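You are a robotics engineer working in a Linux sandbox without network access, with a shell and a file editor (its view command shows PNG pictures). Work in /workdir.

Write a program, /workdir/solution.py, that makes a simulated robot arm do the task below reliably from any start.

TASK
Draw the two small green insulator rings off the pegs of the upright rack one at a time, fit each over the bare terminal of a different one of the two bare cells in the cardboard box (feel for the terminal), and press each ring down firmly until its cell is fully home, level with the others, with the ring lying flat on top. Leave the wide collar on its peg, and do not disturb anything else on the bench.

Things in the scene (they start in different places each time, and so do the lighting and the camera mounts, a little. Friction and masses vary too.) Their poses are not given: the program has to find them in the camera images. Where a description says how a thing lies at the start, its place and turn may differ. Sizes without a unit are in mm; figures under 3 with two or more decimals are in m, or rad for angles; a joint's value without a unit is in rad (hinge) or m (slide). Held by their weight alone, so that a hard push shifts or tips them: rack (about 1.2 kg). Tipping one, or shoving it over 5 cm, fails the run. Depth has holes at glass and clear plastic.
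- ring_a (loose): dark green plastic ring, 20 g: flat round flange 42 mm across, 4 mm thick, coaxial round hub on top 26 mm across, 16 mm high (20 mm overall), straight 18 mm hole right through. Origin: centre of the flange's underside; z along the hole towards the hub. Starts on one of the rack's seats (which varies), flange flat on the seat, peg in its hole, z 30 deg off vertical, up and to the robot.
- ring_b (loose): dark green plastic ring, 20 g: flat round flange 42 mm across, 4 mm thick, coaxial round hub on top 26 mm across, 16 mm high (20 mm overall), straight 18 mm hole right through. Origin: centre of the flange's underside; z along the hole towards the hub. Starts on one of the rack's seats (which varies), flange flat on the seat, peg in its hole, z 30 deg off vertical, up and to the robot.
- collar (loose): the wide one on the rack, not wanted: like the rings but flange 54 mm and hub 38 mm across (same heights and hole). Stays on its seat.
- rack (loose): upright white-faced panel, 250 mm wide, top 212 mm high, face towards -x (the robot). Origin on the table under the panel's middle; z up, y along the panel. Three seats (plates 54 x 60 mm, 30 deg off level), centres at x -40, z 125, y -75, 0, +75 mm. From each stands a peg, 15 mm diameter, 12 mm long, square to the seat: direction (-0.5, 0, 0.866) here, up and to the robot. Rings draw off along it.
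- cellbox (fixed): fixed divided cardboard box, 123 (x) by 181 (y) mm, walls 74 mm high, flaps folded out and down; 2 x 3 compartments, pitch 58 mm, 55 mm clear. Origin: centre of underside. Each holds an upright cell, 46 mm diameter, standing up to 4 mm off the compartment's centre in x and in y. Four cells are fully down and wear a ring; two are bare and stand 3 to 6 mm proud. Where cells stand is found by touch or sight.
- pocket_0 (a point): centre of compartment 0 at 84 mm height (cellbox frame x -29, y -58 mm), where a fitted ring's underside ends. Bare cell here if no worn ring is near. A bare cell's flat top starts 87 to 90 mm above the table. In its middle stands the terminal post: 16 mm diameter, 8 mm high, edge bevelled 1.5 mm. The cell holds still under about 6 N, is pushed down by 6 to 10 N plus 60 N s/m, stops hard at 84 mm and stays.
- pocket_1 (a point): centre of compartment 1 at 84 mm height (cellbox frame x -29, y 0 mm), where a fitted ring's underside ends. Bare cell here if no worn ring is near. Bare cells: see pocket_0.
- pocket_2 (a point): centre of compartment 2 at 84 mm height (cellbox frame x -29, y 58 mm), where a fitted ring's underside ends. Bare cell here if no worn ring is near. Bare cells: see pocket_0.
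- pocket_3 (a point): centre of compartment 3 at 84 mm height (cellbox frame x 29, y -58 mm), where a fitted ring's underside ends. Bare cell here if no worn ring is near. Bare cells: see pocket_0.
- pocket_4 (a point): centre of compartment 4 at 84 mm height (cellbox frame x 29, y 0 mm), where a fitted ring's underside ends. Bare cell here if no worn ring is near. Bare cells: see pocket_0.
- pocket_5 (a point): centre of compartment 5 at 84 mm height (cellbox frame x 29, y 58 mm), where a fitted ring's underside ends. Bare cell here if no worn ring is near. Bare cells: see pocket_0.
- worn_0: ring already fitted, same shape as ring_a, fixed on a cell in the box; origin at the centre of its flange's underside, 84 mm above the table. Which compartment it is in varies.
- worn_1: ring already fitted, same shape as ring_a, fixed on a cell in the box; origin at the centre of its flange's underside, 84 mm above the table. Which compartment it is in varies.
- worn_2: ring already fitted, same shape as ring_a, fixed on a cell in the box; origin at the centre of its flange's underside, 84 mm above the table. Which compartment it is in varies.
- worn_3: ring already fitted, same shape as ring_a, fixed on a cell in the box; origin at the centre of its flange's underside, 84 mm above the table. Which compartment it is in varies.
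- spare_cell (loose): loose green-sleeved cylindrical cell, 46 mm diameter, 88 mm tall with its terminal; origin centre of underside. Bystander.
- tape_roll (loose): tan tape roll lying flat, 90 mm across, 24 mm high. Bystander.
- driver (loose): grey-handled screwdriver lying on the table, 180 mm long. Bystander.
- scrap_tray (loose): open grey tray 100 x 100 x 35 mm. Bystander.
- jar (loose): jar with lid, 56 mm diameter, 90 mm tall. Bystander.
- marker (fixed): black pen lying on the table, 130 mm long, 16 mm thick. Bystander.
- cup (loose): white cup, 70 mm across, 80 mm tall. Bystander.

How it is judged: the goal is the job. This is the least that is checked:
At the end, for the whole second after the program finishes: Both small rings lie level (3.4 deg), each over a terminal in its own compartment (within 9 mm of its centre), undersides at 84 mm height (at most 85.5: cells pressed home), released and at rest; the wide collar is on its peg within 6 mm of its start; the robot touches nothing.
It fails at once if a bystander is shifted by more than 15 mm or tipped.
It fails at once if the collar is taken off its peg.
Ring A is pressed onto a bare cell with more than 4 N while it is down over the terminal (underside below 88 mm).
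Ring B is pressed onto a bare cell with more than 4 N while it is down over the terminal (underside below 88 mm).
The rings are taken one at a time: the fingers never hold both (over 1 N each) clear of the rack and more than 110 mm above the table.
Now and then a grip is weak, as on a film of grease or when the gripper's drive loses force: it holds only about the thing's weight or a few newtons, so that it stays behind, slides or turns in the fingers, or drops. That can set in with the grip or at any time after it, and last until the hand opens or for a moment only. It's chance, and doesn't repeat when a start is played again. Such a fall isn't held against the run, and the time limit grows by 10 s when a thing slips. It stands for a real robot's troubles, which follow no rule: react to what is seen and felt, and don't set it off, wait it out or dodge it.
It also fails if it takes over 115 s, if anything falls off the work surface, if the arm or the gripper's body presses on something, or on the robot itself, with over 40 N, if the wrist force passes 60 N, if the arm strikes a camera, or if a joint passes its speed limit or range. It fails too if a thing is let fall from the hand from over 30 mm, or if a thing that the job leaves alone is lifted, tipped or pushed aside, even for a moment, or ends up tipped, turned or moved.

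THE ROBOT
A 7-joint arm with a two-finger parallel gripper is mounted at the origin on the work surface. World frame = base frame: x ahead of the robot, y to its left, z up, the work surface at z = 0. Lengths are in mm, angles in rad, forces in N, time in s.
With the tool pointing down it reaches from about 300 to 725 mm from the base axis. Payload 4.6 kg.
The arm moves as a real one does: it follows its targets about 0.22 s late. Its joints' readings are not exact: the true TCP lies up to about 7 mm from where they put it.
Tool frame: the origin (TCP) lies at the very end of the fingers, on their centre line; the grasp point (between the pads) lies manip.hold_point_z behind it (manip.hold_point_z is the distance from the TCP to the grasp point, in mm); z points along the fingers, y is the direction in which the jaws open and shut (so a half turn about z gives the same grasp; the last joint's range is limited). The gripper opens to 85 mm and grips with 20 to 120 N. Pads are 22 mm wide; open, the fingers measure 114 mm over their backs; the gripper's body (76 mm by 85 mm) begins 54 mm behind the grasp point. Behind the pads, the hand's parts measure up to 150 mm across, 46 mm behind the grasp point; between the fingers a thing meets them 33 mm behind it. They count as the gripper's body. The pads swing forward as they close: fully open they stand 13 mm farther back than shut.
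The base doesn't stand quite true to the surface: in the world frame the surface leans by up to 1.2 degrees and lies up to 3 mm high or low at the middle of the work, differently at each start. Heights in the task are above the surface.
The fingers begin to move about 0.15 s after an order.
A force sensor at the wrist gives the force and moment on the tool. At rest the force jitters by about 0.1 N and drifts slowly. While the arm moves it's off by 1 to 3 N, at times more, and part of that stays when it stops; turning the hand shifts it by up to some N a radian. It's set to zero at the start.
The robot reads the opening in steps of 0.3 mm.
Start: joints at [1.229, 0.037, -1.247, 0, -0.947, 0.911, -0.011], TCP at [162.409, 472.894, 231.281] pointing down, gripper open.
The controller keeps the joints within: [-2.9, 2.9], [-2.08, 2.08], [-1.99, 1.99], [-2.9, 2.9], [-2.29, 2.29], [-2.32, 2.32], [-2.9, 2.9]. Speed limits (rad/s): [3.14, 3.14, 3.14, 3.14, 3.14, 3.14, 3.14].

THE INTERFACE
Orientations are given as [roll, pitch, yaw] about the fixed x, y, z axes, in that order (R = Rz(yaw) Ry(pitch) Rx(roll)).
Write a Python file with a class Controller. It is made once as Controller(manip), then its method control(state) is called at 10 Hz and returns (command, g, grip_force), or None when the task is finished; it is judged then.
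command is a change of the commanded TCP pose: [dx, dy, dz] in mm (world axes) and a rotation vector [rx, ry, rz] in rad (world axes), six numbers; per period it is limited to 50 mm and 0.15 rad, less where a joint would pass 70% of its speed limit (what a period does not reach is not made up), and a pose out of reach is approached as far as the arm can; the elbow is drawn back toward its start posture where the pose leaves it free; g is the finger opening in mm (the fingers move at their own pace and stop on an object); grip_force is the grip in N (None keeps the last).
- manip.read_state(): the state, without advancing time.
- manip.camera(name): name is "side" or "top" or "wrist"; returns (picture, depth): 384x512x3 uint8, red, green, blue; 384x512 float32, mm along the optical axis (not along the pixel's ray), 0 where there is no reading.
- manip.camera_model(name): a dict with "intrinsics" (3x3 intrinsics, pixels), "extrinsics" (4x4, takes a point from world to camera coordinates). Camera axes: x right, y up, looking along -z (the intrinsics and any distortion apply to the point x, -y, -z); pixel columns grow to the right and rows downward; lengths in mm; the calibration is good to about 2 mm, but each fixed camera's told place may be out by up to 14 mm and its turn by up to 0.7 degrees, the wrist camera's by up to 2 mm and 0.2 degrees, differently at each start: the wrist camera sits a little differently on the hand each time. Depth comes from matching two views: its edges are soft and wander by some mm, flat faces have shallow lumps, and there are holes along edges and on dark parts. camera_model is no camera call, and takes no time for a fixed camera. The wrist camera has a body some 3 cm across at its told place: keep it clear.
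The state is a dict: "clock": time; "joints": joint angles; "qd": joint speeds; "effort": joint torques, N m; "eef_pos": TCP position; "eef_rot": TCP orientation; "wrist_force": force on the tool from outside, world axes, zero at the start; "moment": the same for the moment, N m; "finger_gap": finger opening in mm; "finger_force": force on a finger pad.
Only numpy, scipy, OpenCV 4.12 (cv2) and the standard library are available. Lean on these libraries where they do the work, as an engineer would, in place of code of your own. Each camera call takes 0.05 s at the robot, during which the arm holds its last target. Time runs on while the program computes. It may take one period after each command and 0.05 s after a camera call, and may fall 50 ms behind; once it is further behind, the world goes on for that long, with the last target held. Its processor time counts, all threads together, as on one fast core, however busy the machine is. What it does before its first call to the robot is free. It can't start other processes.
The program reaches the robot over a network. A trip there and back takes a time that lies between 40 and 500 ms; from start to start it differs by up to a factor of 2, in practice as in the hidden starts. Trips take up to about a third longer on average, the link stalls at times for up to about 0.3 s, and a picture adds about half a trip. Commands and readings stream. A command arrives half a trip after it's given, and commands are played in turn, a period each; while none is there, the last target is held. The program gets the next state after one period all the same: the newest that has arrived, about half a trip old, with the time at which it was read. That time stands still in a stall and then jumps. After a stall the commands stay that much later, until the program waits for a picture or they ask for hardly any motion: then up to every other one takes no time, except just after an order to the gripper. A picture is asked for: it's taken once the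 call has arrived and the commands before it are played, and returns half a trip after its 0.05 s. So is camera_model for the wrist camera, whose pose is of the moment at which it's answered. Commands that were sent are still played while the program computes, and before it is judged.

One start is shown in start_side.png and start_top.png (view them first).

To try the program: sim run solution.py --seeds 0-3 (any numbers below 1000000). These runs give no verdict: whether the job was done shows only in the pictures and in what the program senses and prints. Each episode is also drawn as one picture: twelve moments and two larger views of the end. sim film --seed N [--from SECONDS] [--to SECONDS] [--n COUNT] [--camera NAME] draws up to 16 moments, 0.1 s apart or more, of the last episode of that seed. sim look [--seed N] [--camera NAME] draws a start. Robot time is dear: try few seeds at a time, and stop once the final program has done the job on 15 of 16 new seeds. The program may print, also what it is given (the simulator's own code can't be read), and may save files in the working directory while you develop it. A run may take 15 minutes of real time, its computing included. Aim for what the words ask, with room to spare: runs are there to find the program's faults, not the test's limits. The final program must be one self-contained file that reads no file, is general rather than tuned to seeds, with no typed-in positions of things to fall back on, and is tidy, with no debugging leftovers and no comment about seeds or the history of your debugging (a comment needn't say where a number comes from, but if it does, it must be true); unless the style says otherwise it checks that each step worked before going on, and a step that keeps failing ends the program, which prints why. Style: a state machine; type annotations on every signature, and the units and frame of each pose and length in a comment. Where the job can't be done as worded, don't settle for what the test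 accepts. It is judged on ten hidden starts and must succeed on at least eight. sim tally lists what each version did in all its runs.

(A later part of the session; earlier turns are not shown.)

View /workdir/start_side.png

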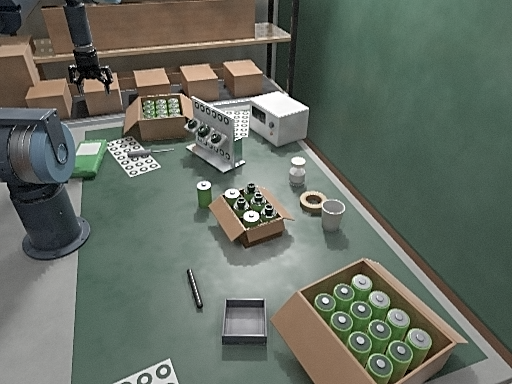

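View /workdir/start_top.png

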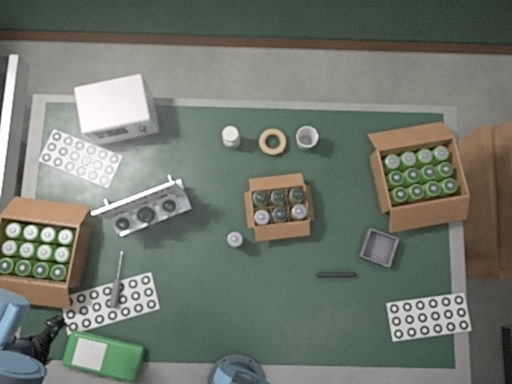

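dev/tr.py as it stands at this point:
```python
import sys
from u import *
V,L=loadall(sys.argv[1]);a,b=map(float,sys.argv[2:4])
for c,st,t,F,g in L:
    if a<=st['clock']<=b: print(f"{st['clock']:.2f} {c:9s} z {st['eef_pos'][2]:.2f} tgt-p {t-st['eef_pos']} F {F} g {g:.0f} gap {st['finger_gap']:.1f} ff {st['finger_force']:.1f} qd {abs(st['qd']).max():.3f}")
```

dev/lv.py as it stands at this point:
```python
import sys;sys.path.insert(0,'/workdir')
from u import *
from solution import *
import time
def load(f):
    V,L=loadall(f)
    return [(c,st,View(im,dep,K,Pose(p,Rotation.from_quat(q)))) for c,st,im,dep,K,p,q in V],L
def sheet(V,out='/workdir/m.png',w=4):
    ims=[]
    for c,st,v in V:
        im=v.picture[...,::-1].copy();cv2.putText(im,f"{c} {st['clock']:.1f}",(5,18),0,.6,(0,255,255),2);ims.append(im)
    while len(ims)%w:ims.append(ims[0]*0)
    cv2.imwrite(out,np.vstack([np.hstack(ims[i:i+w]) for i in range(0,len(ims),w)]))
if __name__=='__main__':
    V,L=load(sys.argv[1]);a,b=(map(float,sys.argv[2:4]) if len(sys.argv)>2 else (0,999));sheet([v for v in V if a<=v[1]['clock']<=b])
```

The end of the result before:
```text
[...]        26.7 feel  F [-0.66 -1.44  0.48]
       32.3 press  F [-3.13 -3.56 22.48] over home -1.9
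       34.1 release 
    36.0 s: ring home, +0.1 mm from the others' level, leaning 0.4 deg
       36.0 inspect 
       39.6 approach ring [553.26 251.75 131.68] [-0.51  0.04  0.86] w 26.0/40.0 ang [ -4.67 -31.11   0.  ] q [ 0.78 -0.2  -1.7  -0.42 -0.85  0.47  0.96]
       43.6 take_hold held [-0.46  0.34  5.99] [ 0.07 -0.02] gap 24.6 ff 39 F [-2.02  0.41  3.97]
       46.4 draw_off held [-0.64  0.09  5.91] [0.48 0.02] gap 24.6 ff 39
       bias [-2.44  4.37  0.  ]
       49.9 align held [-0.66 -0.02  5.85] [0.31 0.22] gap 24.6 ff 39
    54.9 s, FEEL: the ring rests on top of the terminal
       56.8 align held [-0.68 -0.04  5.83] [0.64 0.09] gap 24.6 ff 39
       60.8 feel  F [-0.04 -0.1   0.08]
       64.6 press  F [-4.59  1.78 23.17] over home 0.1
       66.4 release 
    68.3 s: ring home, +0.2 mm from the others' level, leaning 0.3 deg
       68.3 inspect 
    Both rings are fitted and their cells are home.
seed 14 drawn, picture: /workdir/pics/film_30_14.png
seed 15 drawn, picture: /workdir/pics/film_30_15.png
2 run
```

```bash
cd /workdir/dev; python3 tr.py '../data/r_14868*' 42.3 47; python3 lv.py '../data/r_14756*' 22 112; cd ..; sim film --seed 14 --from 42.6 --to 46.2 --n 16 --camera wrist
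```

View /workdir/pics/film_28_9.png

```text
42.31 take_hold z 131.73 tgt-p [-0.087 -0.149 -0.317] F [ 0.016 -0.323 -0.181] g 0 gap 40.0 ff 0.0 qd 0.001
42.41 take_hold z 131.70 tgt-p [-0.087 -0.147 -0.287] F [ 0.013 -0.035 -0.087] g 0 gap 40.0 ff 0.0 qd 0.001
42.51 take_hold z 131.69 tgt-p [-0.09  -0.148 -0.276] F [ 0.008 -0.345 -0.281] g 0 gap 40.0 ff 0.0 qd 0.002
42.61 take_hold z 131.67 tgt-p [-0.09  -0.144 -0.259] F [-0.048 -0.115 -0.226] g 0 gap 32.8 ff 0.0 qd 0.001
42.71 take_hold z 131.84 tgt-p [-0.286 -0.237 -0.435] F [-2.824 -1.299  5.715] g 0 gap 24.6 ff 38.8 qd 0.001
42.81 take_hold z 131.84 tgt-p [-0.291 -0.232 -0.433] F [-3.251 -1.645  5.829] g 0 gap 24.6 ff 38.8 qd 0.001
42.91 draw_off  z 131.80 tgt-p [-0.584 -0.426  0.203] F [ 0.099  0.243 -0.129] g 0 gap 24.6 ff 40.0 qd 0.001
43.01 draw_off  z 131.80 tgt-p [-1.188 -0.838  1.395] F [ 0.153 -0.274 -0.358] g 0 gap 25.9 ff 4.1 qd 0.001
43.11 draw_off  z 131.79 tgt-p [-2.107 -1.438  3.195] F [ 0.016 -0.189 -0.115] g 0 gap 25.9 ff 1.2 qd 0.001
43.21 draw_off  z 131.80 tgt-p [-3.327 -2.261  5.57 ] F [-0.022 -0.295 -0.088] g 0 gap 25.9 ff 1.1 qd 0.001
43.31 draw_off  z 131.80 tgt-p [-4.643 -3.13   8.121] F [-0.228 -0.144  0.018] g 0 gap 25.9 ff 1.1 qd 0.001
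43.41 draw_off  z 131.84 tgt-p [-5.665 -3.794 10.033] F [ 0.014 -0.185 -0.62 ] g 0 gap 25.9 ff 1.1 qd 0.007
43.51 draw_off  z 132.76 tgt-p [-6.349 -4.288 10.48 ] F [ 0.265 -0.145 -0.293] g 0 gap 25.9 ff 1.1 qd 0.029
43.61 draw_off  z 133.88 tgt-p [-5.704 -4.191 10.123] F [ 0.406 -0.293 -0.355] g 0 gap 25.9 ff 1.0 qd 0.046
43.71 draw_off  z 135.62 tgt-p [-4.627 -3.709  8.557] F [ 0.057 -0.201 -0.609] g 0 gap 25.9 ff 0.9 qd 0.058
43.81 draw_off  z 137.71 tgt-p [-4.727 -3.722  9.012] F [-0.029 -0.139 -0.498] g 0 gap 25.9 ff 1.0 qd 0.062
43.91 draw_off  z 139.75 tgt-p [-6.204 -4.558 12.076] F [ 0.332 -0.124 -0.518] g 0 gap 25.9 ff 1.1 qd 0.056
44.01 draw_off  z 141.45 tgt-p [-9.188 -6.418 18.039] F [-0.074 -0.083 -0.428] g 0 gap 25.9 ff 1.1 qd 0.045
44.11 draw_off  z 142.66 tgt-p [-12.423  -8.486  24.481] F [-0.065 -0.26  -0.241] g 0 gap 25.6 ff 1.1 qd 0.029
44.21 draw_off  z 143.64 tgt-p [-11.995  -8.274  23.503] F [-1.041  2.188  1.026] g 40 gap 16.3 ff 2.5 qd 0.026
44.31 draw_off  z 144.87 tgt-p [-11.136  -7.679  22.271] F [-0.272 -0.267 -0.601] g 40 gap 0.8 ff 0.0 qd 0.058
44.41 draw_off  z 147.93 tgt-p [-9.565 -6.49  19.214] F [ 0.181 -0.346 -0.966] g 40 gap 0.0 ff 0.0 qd 0.112
44.51 draw_off  z 153.36 tgt-p [-7.05  -4.74  13.785] F [-0.373 -0.024  0.034] g 40 gap 0.0 ff 0.0 qd 0.162
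44.61 draw_off  z 159.94 tgt-p [-3.941 -2.605  7.206] F [-0.3    0.268 -0.121] g 40 gap 0.0 ff 0.0 qd 0.150
44.71 draw_off  z 164.38 tgt-p [-1.925 -1.204  2.766] F [ 0.202 -0.305 -0.044] g 40 gap 7.2 ff 0.0 qd 0.074
44.81 draw_off  z 166.20 tgt-p [-0.948 -0.531  0.948] F [-0.329 -0.412  0.119] g 40 gap 22.2 ff 0.0 qd 0.031
44.91 draw_off  z 166.82 tgt-p [-0.457 -0.217  0.325] F [-0.205 -0.009 -0.254] g 40 gap 37.1 ff 0.0 qd 0.012
45.01 approach  z 167.09 tgt-p [-1.839 -1.147  3.115] F [-0.072 -0.012 -0.229] g 40 gap 40.0 ff 0.0 qd 0.006
45.11 approach  z 167.22 tgt-p [-3.33  -2.145  6.056] F [ 0.296 -0.099 -0.264] g 40 gap 40.0 ff 0.0 qd 0.002
45.21 approach  z 167.31 tgt-p [-4.884 -3.19   9.029] F [ 0.128 -0.013 -0.376] g 40 gap 40.0 ff 0.0 qd 0.003
45.31 approach  z 167.35 tgt-p [-6.416 -4.305 12.048] F [-0.057 -0.059 -0.294] g 40 gap 40.0 ff 0.0 qd 0.002
45.41 approach  z 167.47 tgt-p [-7.92  -5.33  14.994] F [ 0.238  0.066 -0.125] g 40 gap 40.0 ff 0.0 qd 0.013
45.51 approach  z 168.64 tgt-p [-7.264 -4.915 13.825] F [-0.003  0.065 -0.314] g 40 gap 40.0 ff 0.0 qd 0.046
45.61 approach  z 170.93 tgt-p [-6.123 -4.174 11.529] F [-0.007 -0.17  -0.501] g 40 gap 40.0 ff 0.0 qd 0.065
45.71 approach  z 173.71 tgt-p [-4.761 -3.261  8.746] F [ 0.338 -0.238 -0.554] g 40 gap 40.0 ff 0.0 qd 0.071
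45.81 approach  z 176.67 tgt-p [-3.274 -2.282  5.794] F [0.524 0.173 0.246] g 40 gap 40.0 ff 0.0 qd 0.072
45.91 approach  z 179.57 tgt-p [-1.785 -1.299  2.892] F [ 0.412  0.123 -0.023] g 40 gap 40.0 ff 0.0 qd 0.060
46.01 approach  z 181.45 tgt-p [-0.868 -0.685  1.014] F [ 0.012 -0.218 -0.018] g 40 gap 40.0 ff 0.0 qd 0.029
46.11 approach  z 182.20 tgt-p [-0.424 -0.396  0.262] F [ 0.084  0.077 -0.389] g 40 gap 40.0 ff 0.0 qd 0.012
46.21 search    z 182.47 tgt-p [-0.212 -0.261 -0.009] F [ 0.209 -0.168 -0.588] g 44 gap 40.0 ff 0.0 qd 0.004
46.85 search    z 182.73 tgt-p [-0.091 -0.176 -0.269] F [ 0.273 -0.131 -0.474] g 44 gap 40.0 ff 0.0 qd 0.001
46.95 search    z 182.72 tgt-p [-0.08  -0.178 -0.262] F [ 0.111 -0.295 -0.223] g 44 gap 40.0 ff 0.0 qd 0.001
picture: /workdir/pics/part_1_14.png
```

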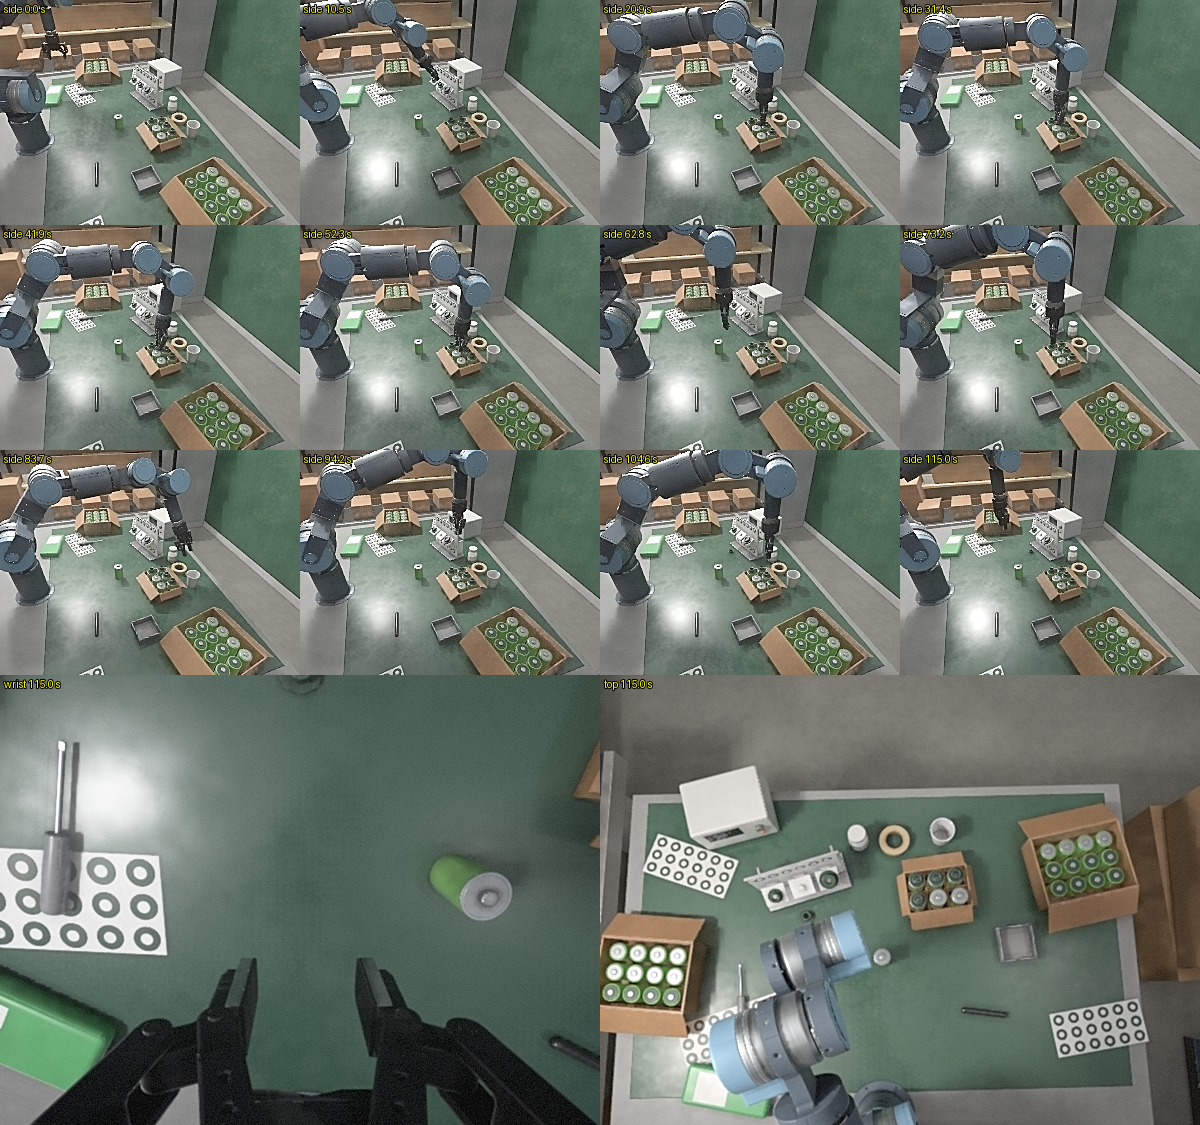

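View /workdir/m.png

View /workdir/pics/part_1_14.png

```bash
cd /workdir/dev; for t in "29.2 30.5" "39.7 41" "50.3 51.6" "87 88.6"; do python3 tr.py '../data/r_14756*' $t; echo; done
```

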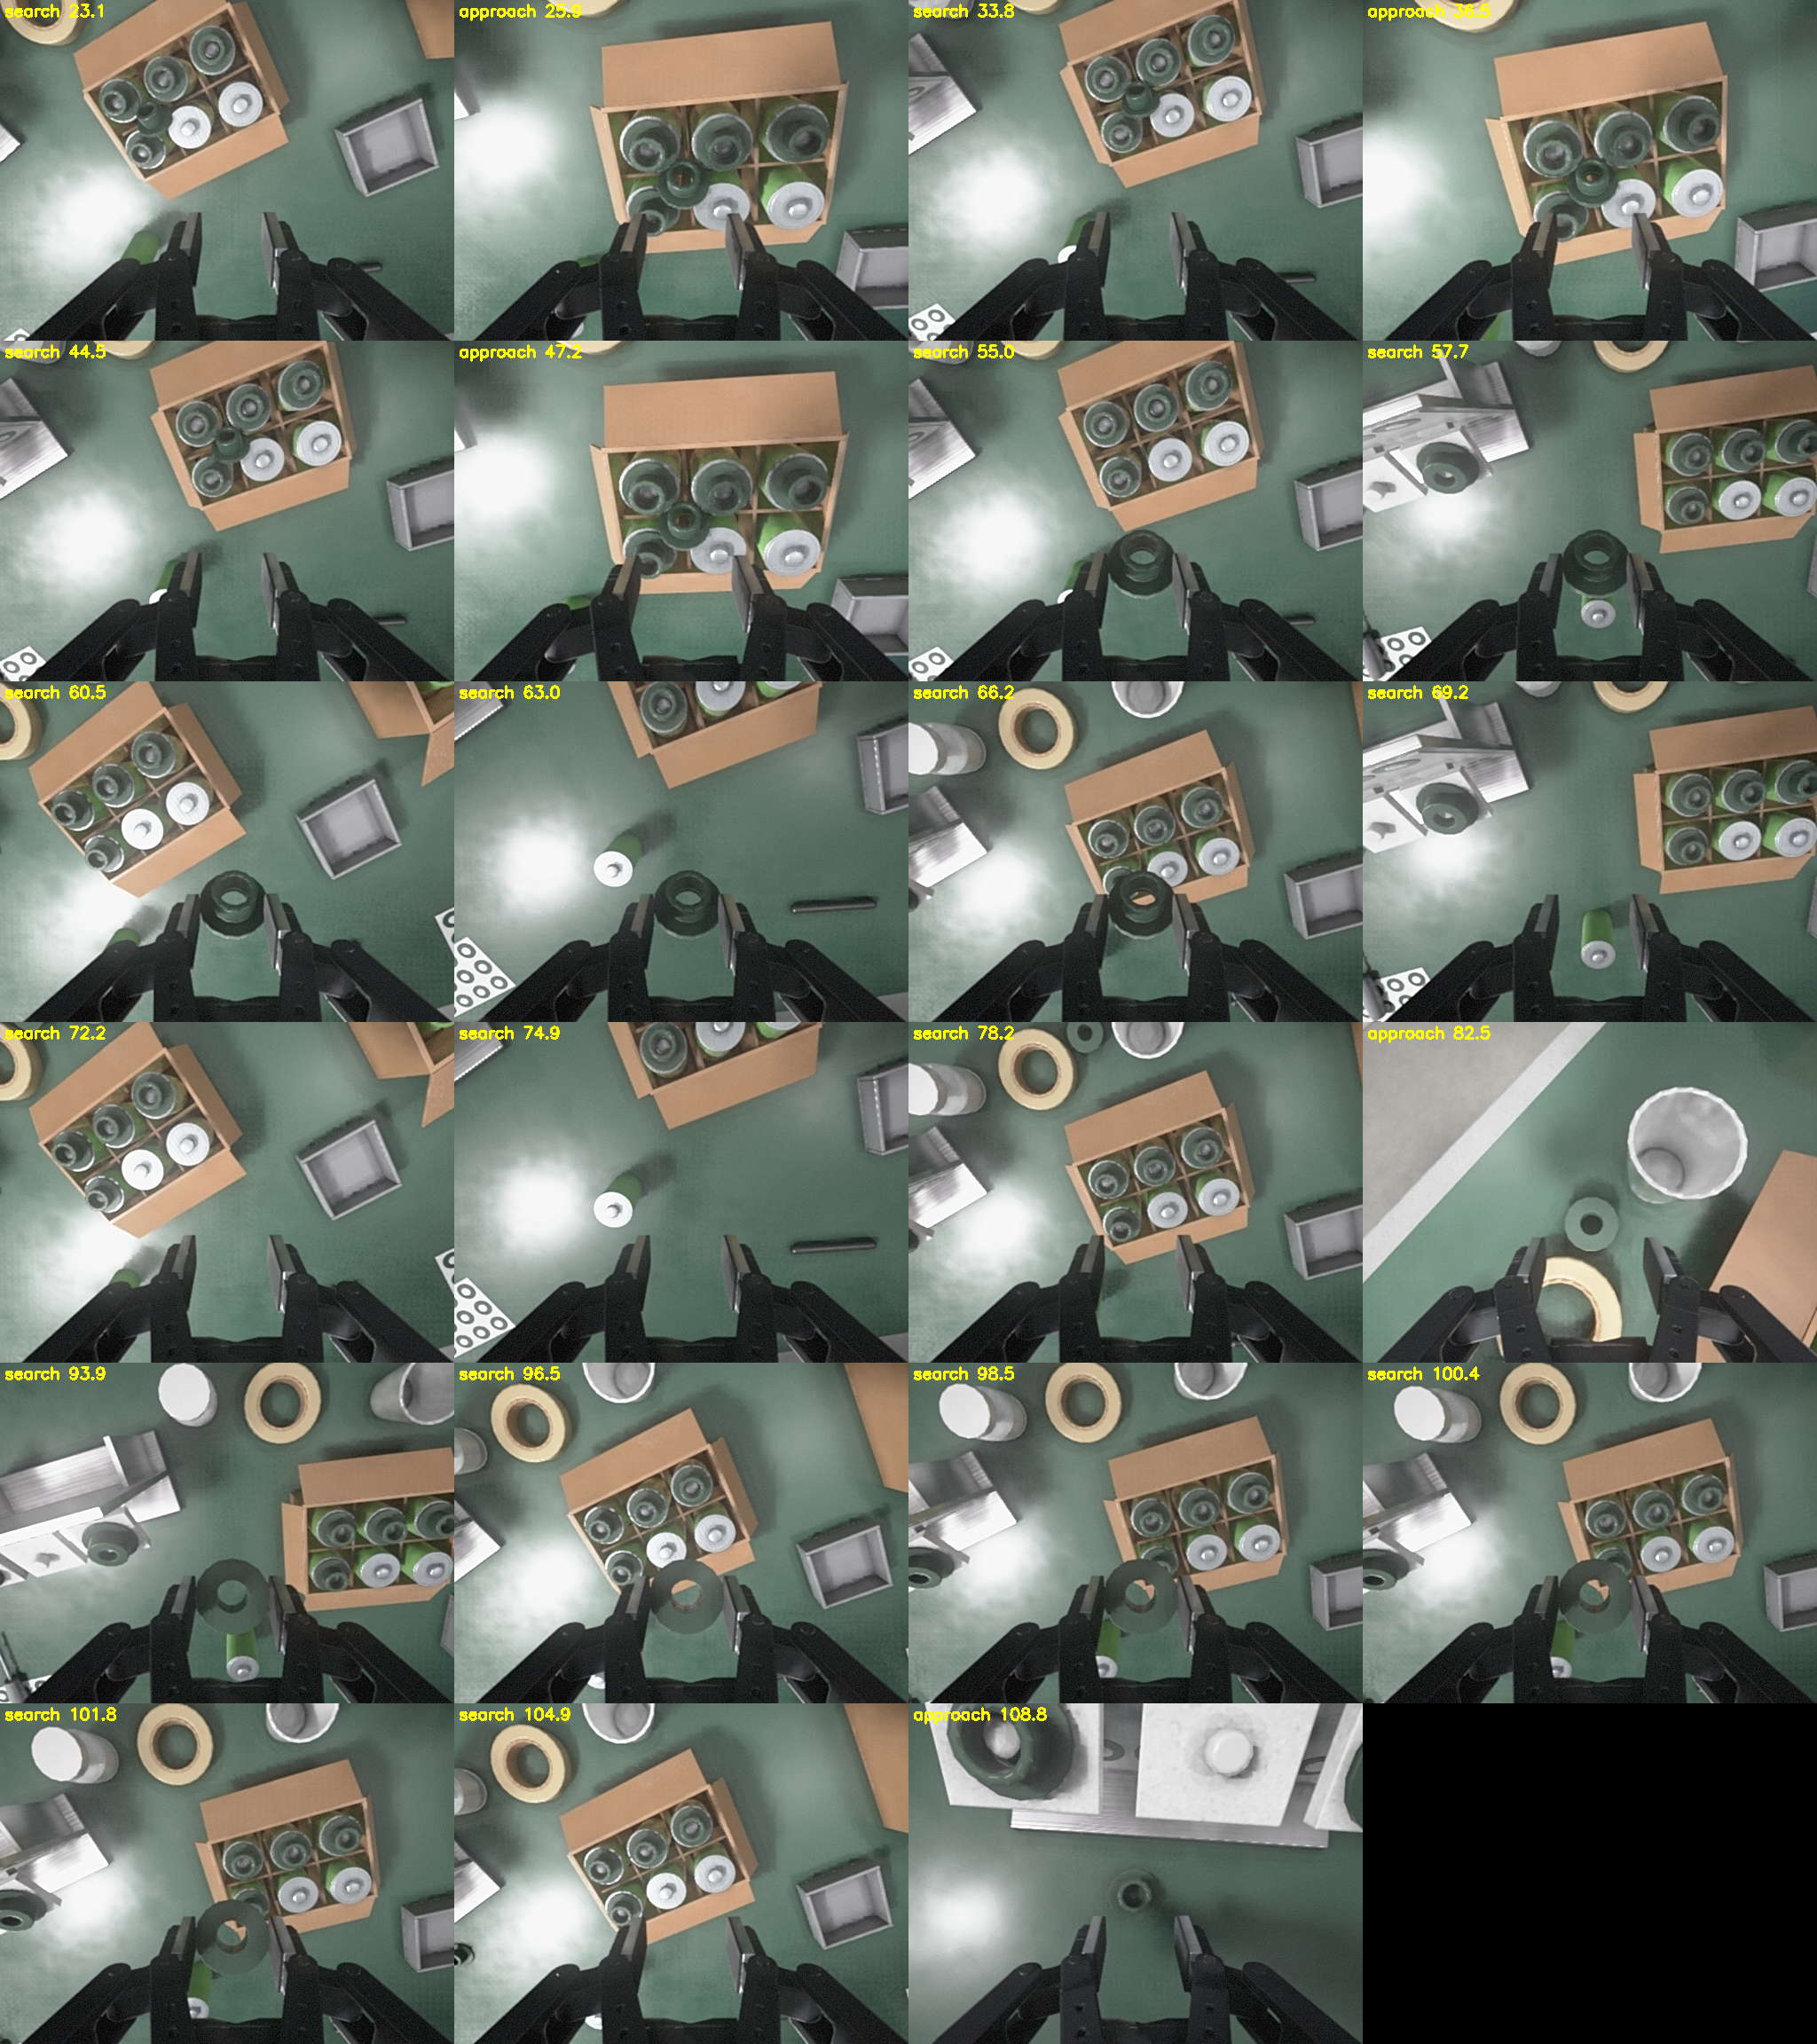

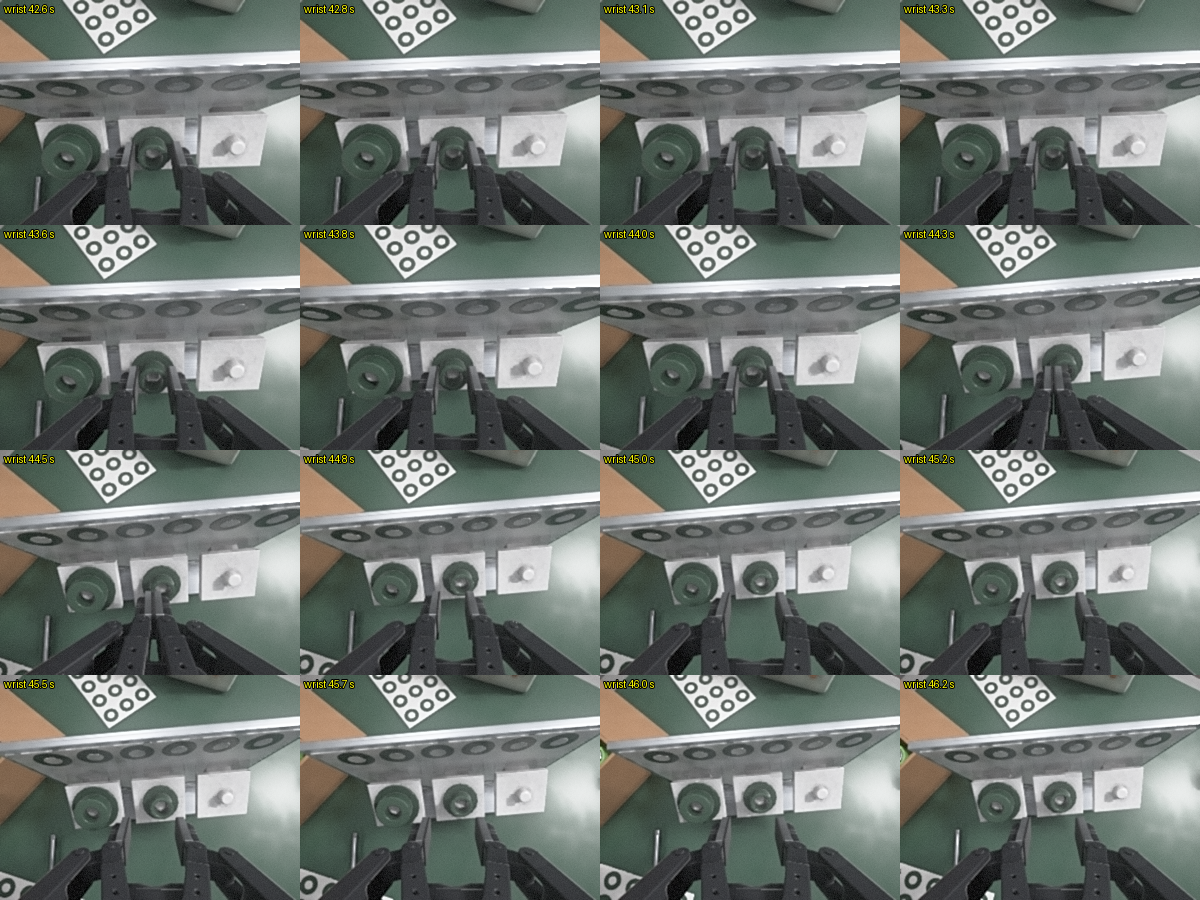

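```text
29.20 take_hold z 93.56 tgt-p [-0.045 -0.202 -1.276] F [ 0.021  0.24  -0.282] g 43 gap 43.3 ff 0.0 qd 0.017
29.30 take_hold z 92.98 tgt-p [-0.07  -0.104 -0.697] F [ 0.004 -0.144  0.069] g 43 gap 43.3 ff 0.0 qd 0.008
29.40 take_hold z 92.76 tgt-p [-0.167 -0.05  -0.477] F [ 0.133  0.089 -0.061] g 0 gap 43.3 ff 0.0 qd 0.006
29.50 take_hold z 92.67 tgt-p [-0.28  -0.022 -0.387] F [-0.079  0.136 -0.008] g 0 gap 43.3 ff 0.0 qd 0.004
29.60 take_hold z 92.60 tgt-p [-0.363 -0.016 -0.321] F [-0.004 -0.159  0.217] g 0 gap 43.3 ff 0.0 qd 0.002
29.70 take_hold z 92.55 tgt-p [-0.421 -0.005 -0.264] F [ 0.005  0.014 -0.061] g 0 gap 43.3 ff 0.0 qd 0.004
29.80 take_hold z 92.45 tgt-p [-0.231 -0.018 -0.166] F [-0.075  0.095  0.193] g 0 gap 43.3 ff 0.0 qd 0.007
29.90 take_hold z 92.40 tgt-p [-0.05  -0.034 -0.116] F [-0.994 -0.792  6.415] g 0 gap 36.6 ff 19.0 qd 0.004
30.00 take_hold z 92.86 tgt-p [ 1.345 -0.297 -0.578] F [-14.061   7.143  30.364] g 0 gap 27.2 ff 43.2 qd 0.022
30.10 take_hold z 92.83 tgt-p [ 1.626 -0.451 -0.546] F [-14.47    5.893  27.877] g 0 gap 26.2 ff 41.7 qd 0.002
30.20 take_hold z 92.84 tgt-p [ 1.66  -0.421 -0.558] F [-14.429   2.736  28.82 ] g 0 gap 26.2 ff 41.8 qd 0.002
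30.30 take_hold z 92.90 tgt-p [ 1.654 -0.403 -0.622] F [-14.094  -0.361  28.314] g 0 gap 26.2 ff 42.0 qd 0.001
30.40 search    z 92.93 tgt-p [ 1.184 -0.258 -0.647] F [-5.228 -3.116 16.578] g 35 gap 26.2 ff 46.7 qd 0.043
30.50 search    z 93.05 tgt-p [ 0.64  -0.065 -0.766] F [-3.573 -2.651 20.683] g 35 gap 26.2 ff 47.0 qd 0.005

39.74 take_hold z 94.33 tgt-p [-0.433 -0.192 -2.345] F [-0.161  0.063  0.148] g 50 gap 50.5 ff 0.0 qd 0.031
39.84 take_hold z 93.22 tgt-p [-0.274 -0.056 -1.231] F [-0.347  0.105  0.024] g 50 gap 50.5 ff 0.0 qd 0.018
39.94 take_hold z 92.68 tgt-p [-0.263 -0.099 -0.692] F [-0.376  0.121  0.483] g 0 gap 50.5 ff 0.1 qd 0.007
40.04 take_hold z 92.50 tgt-p [-0.31  -0.093 -0.513] F [ 0.029 -0.016  1.265] g 0 gap 50.5 ff 0.3 qd 0.003
40.14 take_hold z 92.44 tgt-p [-0.347 -0.093 -0.45 ] F [-0.394 -0.073  1.527] g 0 gap 50.5 ff 0.5 qd 0.001
40.24 take_hold z 92.40 tgt-p [-0.38  -0.101 -0.41 ] F [-0.457 -0.103  1.693] g 0 gap 50.5 ff 0.6 qd 0.001
40.34 take_hold z 92.39 tgt-p [-0.405 -0.103 -0.4  ] F [-0.336 -0.276  1.85 ] g 0 gap 50.5 ff 0.7 qd 0.001
40.44 take_hold z 92.35 tgt-p [-0.34  -0.304 -0.357] F [-1.705  3.765  4.752] g 0 gap 42.2 ff 2.1 qd 0.010
40.54 take_hold z 92.43 tgt-p [-0.624 -0.26  -0.445] F [17.283 13.552 20.951] g 0 gap 28.6 ff 36.2 qd 0.044
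40.64 take_hold z 92.68 tgt-p [-1.026 -0.576 -0.693] F [ 2.351 -0.562 11.704] g 0 gap 24.0 ff 52.4 qd 0.002
40.74 take_hold z 92.68 tgt-p [-1.012 -0.539 -0.691] F [ 2.033 -0.244 11.14 ] g 0 gap 24.0 ff 52.4 qd 0.002
40.84 take_hold z 92.68 tgt-p [-1.006 -0.543 -0.688] F [ 2.091 -0.353 11.364] g 0 gap 24.0 ff 52.4 qd 0.001
40.94 search    z 92.68 tgt-p [-1.008 -0.535 -0.688] F [ 2.048 -0.557 11.213] g 35 gap 24.0 ff 52.4 qd 0.002

50.38 take_hold z 90.80 tgt-p [-0.157 -0.233 -2.325] F [ 0.192  0.183 -0.25 ] g 53 gap 52.9 ff 0.0 qd 0.029
50.48 take_hold z 89.68 tgt-p [-0.113 -0.219 -1.203] F [0.028 0.102 0.037] g 53 gap 52.9 ff 0.0 qd 0.019
50.58 take_hold z 89.14 tgt-p [-0.166 -0.19  -0.665] F [-0.016  0.061 -0.205] g 53 gap 52.9 ff 0.0 qd 0.009
50.68 take_hold z 88.93 tgt-p [-0.281 -0.157 -0.46 ] F [ 0.019  0.122 -0.093] g 0 gap 52.9 ff 0.0 qd 0.005
50.78 take_hold z 88.84 tgt-p [-0.326 -0.139 -0.367] F [ 0.149  0.325 -0.255] g 0 gap 52.9 ff 0.0 qd 0.004
50.88 take_hold z 88.74 tgt-p [-0.188 -0.174 -0.261] F [ 0.047  0.159 -0.266] g 0 gap 52.9 ff 0.0 qd 0.005
50.98 take_hold z 88.65 tgt-p [-0.098 -0.197 -0.17 ] F [ 0.185  0.175 -0.161] g 0 gap 52.9 ff 0.0 qd 0.001
51.08 take_hold z 88.57 tgt-p [-0.023 -0.208 -0.099] F [ 0.192  0.153 -0.225] g 0 gap 52.9 ff 0.0 qd 0.003
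51.18 take_hold z 88.50 tgt-p [ 0.057 -0.224 -0.022] F [ 0.121 -0.073 -0.164] g 0 gap 44.6 ff 0.0 qd 0.003
51.28 take_hold z 88.82 tgt-p [-0.156 -0.488 -0.349] F [-1.557  2.667 16.141] g 0 gap 33.9 ff 36.7 qd 0.005
51.38 take_hold z 88.86 tgt-p [-0.157 -0.517 -0.381] F [-1.13   3.511 15.266] g 0 gap 33.9 ff 36.2 qd 0.002
51.48 search    z 88.88 tgt-p [-0.131 -0.525 -0.405] F [-0.624  4.027 14.438] g 38 gap 33.6 ff 36.0 qd 0.002
51.58 search    z 88.91 tgt-p [-0.11  -0.536 -0.433] F [ 0.319  4.769 13.547] g 38 gap 33.6 ff 36.0 qd 0.001

87.08 take_hold z 23.89 tgt-p [  2.306  -4.453 -11.782] F [-0.145  0.031  0.191] g 56 gap 56.1 ff 0.0 qd 0.047
87.18 take_hold z 21.02 tgt-p [ 1.739 -3.386 -8.92 ] F [-0.119  0.298  0.031] g 56 gap 56.1 ff 0.0 qd 0.048
87.28 take_hold z 18.29 tgt-p [ 1.203 -2.385 -6.188] F [0.106 0.262 0.228] g 56 gap 56.1 ff 0.0 qd 0.043
87.38 take_hold z 16.03 tgt-p [ 0.742 -1.548 -3.931] F [-0.172  0.161  0.034] g 56 gap 56.1 ff 0.0 qd 0.035
87.48 take_hold z 14.36 tgt-p [ 0.378 -0.92  -2.253] F [ 0.167  0.313 -0.172] g 56 gap 56.1 ff 0.0 qd 0.025
87.58 take_hold z 13.27 tgt-p [ 0.138 -0.516 -1.169] F [-0.388 -0.205 -0.019] g 56 gap 56.1 ff 0.0 qd 0.015
87.68 take_hold z 12.74 tgt-p [ 0.    -0.323 -0.64 ] F [-0.201  0.016  0.011] g 0 gap 56.1 ff 0.0 qd 0.007
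87.78 take_hold z 12.55 tgt-p [-0.089 -0.25  -0.443] F [ 0.122 -0.031 -0.057] g 0 gap 56.1 ff 0.0 qd 0.005
87.88 take_hold z 12.48 tgt-p [-0.177 -0.226 -0.376] F [-0.248  0.033 -0.286] g 0 gap 56.1 ff 0.0 qd 0.003
87.98 take_hold z 12.45 tgt-p [-0.257 -0.234 -0.348] F [-0.168  0.212 -0.249] g 0 gap 56.1 ff 0.0 qd 0.001
88.08 take_hold z 12.47 tgt-p [-0.345 -0.237 -0.366] F [-0.071  0.051  0.135] g 0 gap 56.1 ff 0.0 qd 0.002
88.18 take_hold z 12.48 tgt-p [-0.419 -0.239 -0.377] F [ 0.032 -0.205 -0.266] g 0 gap 48.9 ff 0.0 qd 0.001
88.28 take_hold z 12.94 tgt-p [-0.785 -0.187 -0.835] F [-0.929  0.642  5.522] g 0 gap 38.2 ff 39.5 qd 0.006
88.38 take_hold z 13.03 tgt-p [-0.88  -0.143 -0.923] F [-1.232  0.344  5.76 ] g 0 gap 37.9 ff 39.4 qd 0.002
88.48 search    z 13.04 tgt-p [-0.872 -0.138 -0.935] F [-0.964  0.874  5.182] g 42 gap 37.9 ff 39.4 qd 0.002
88.58 search    z 13.05 tgt-p [-0.869 -0.128 -0.946] F [-0.987  1.052  5.025] g 42 gap 37.9 ff 39.5 qd 0.002
```

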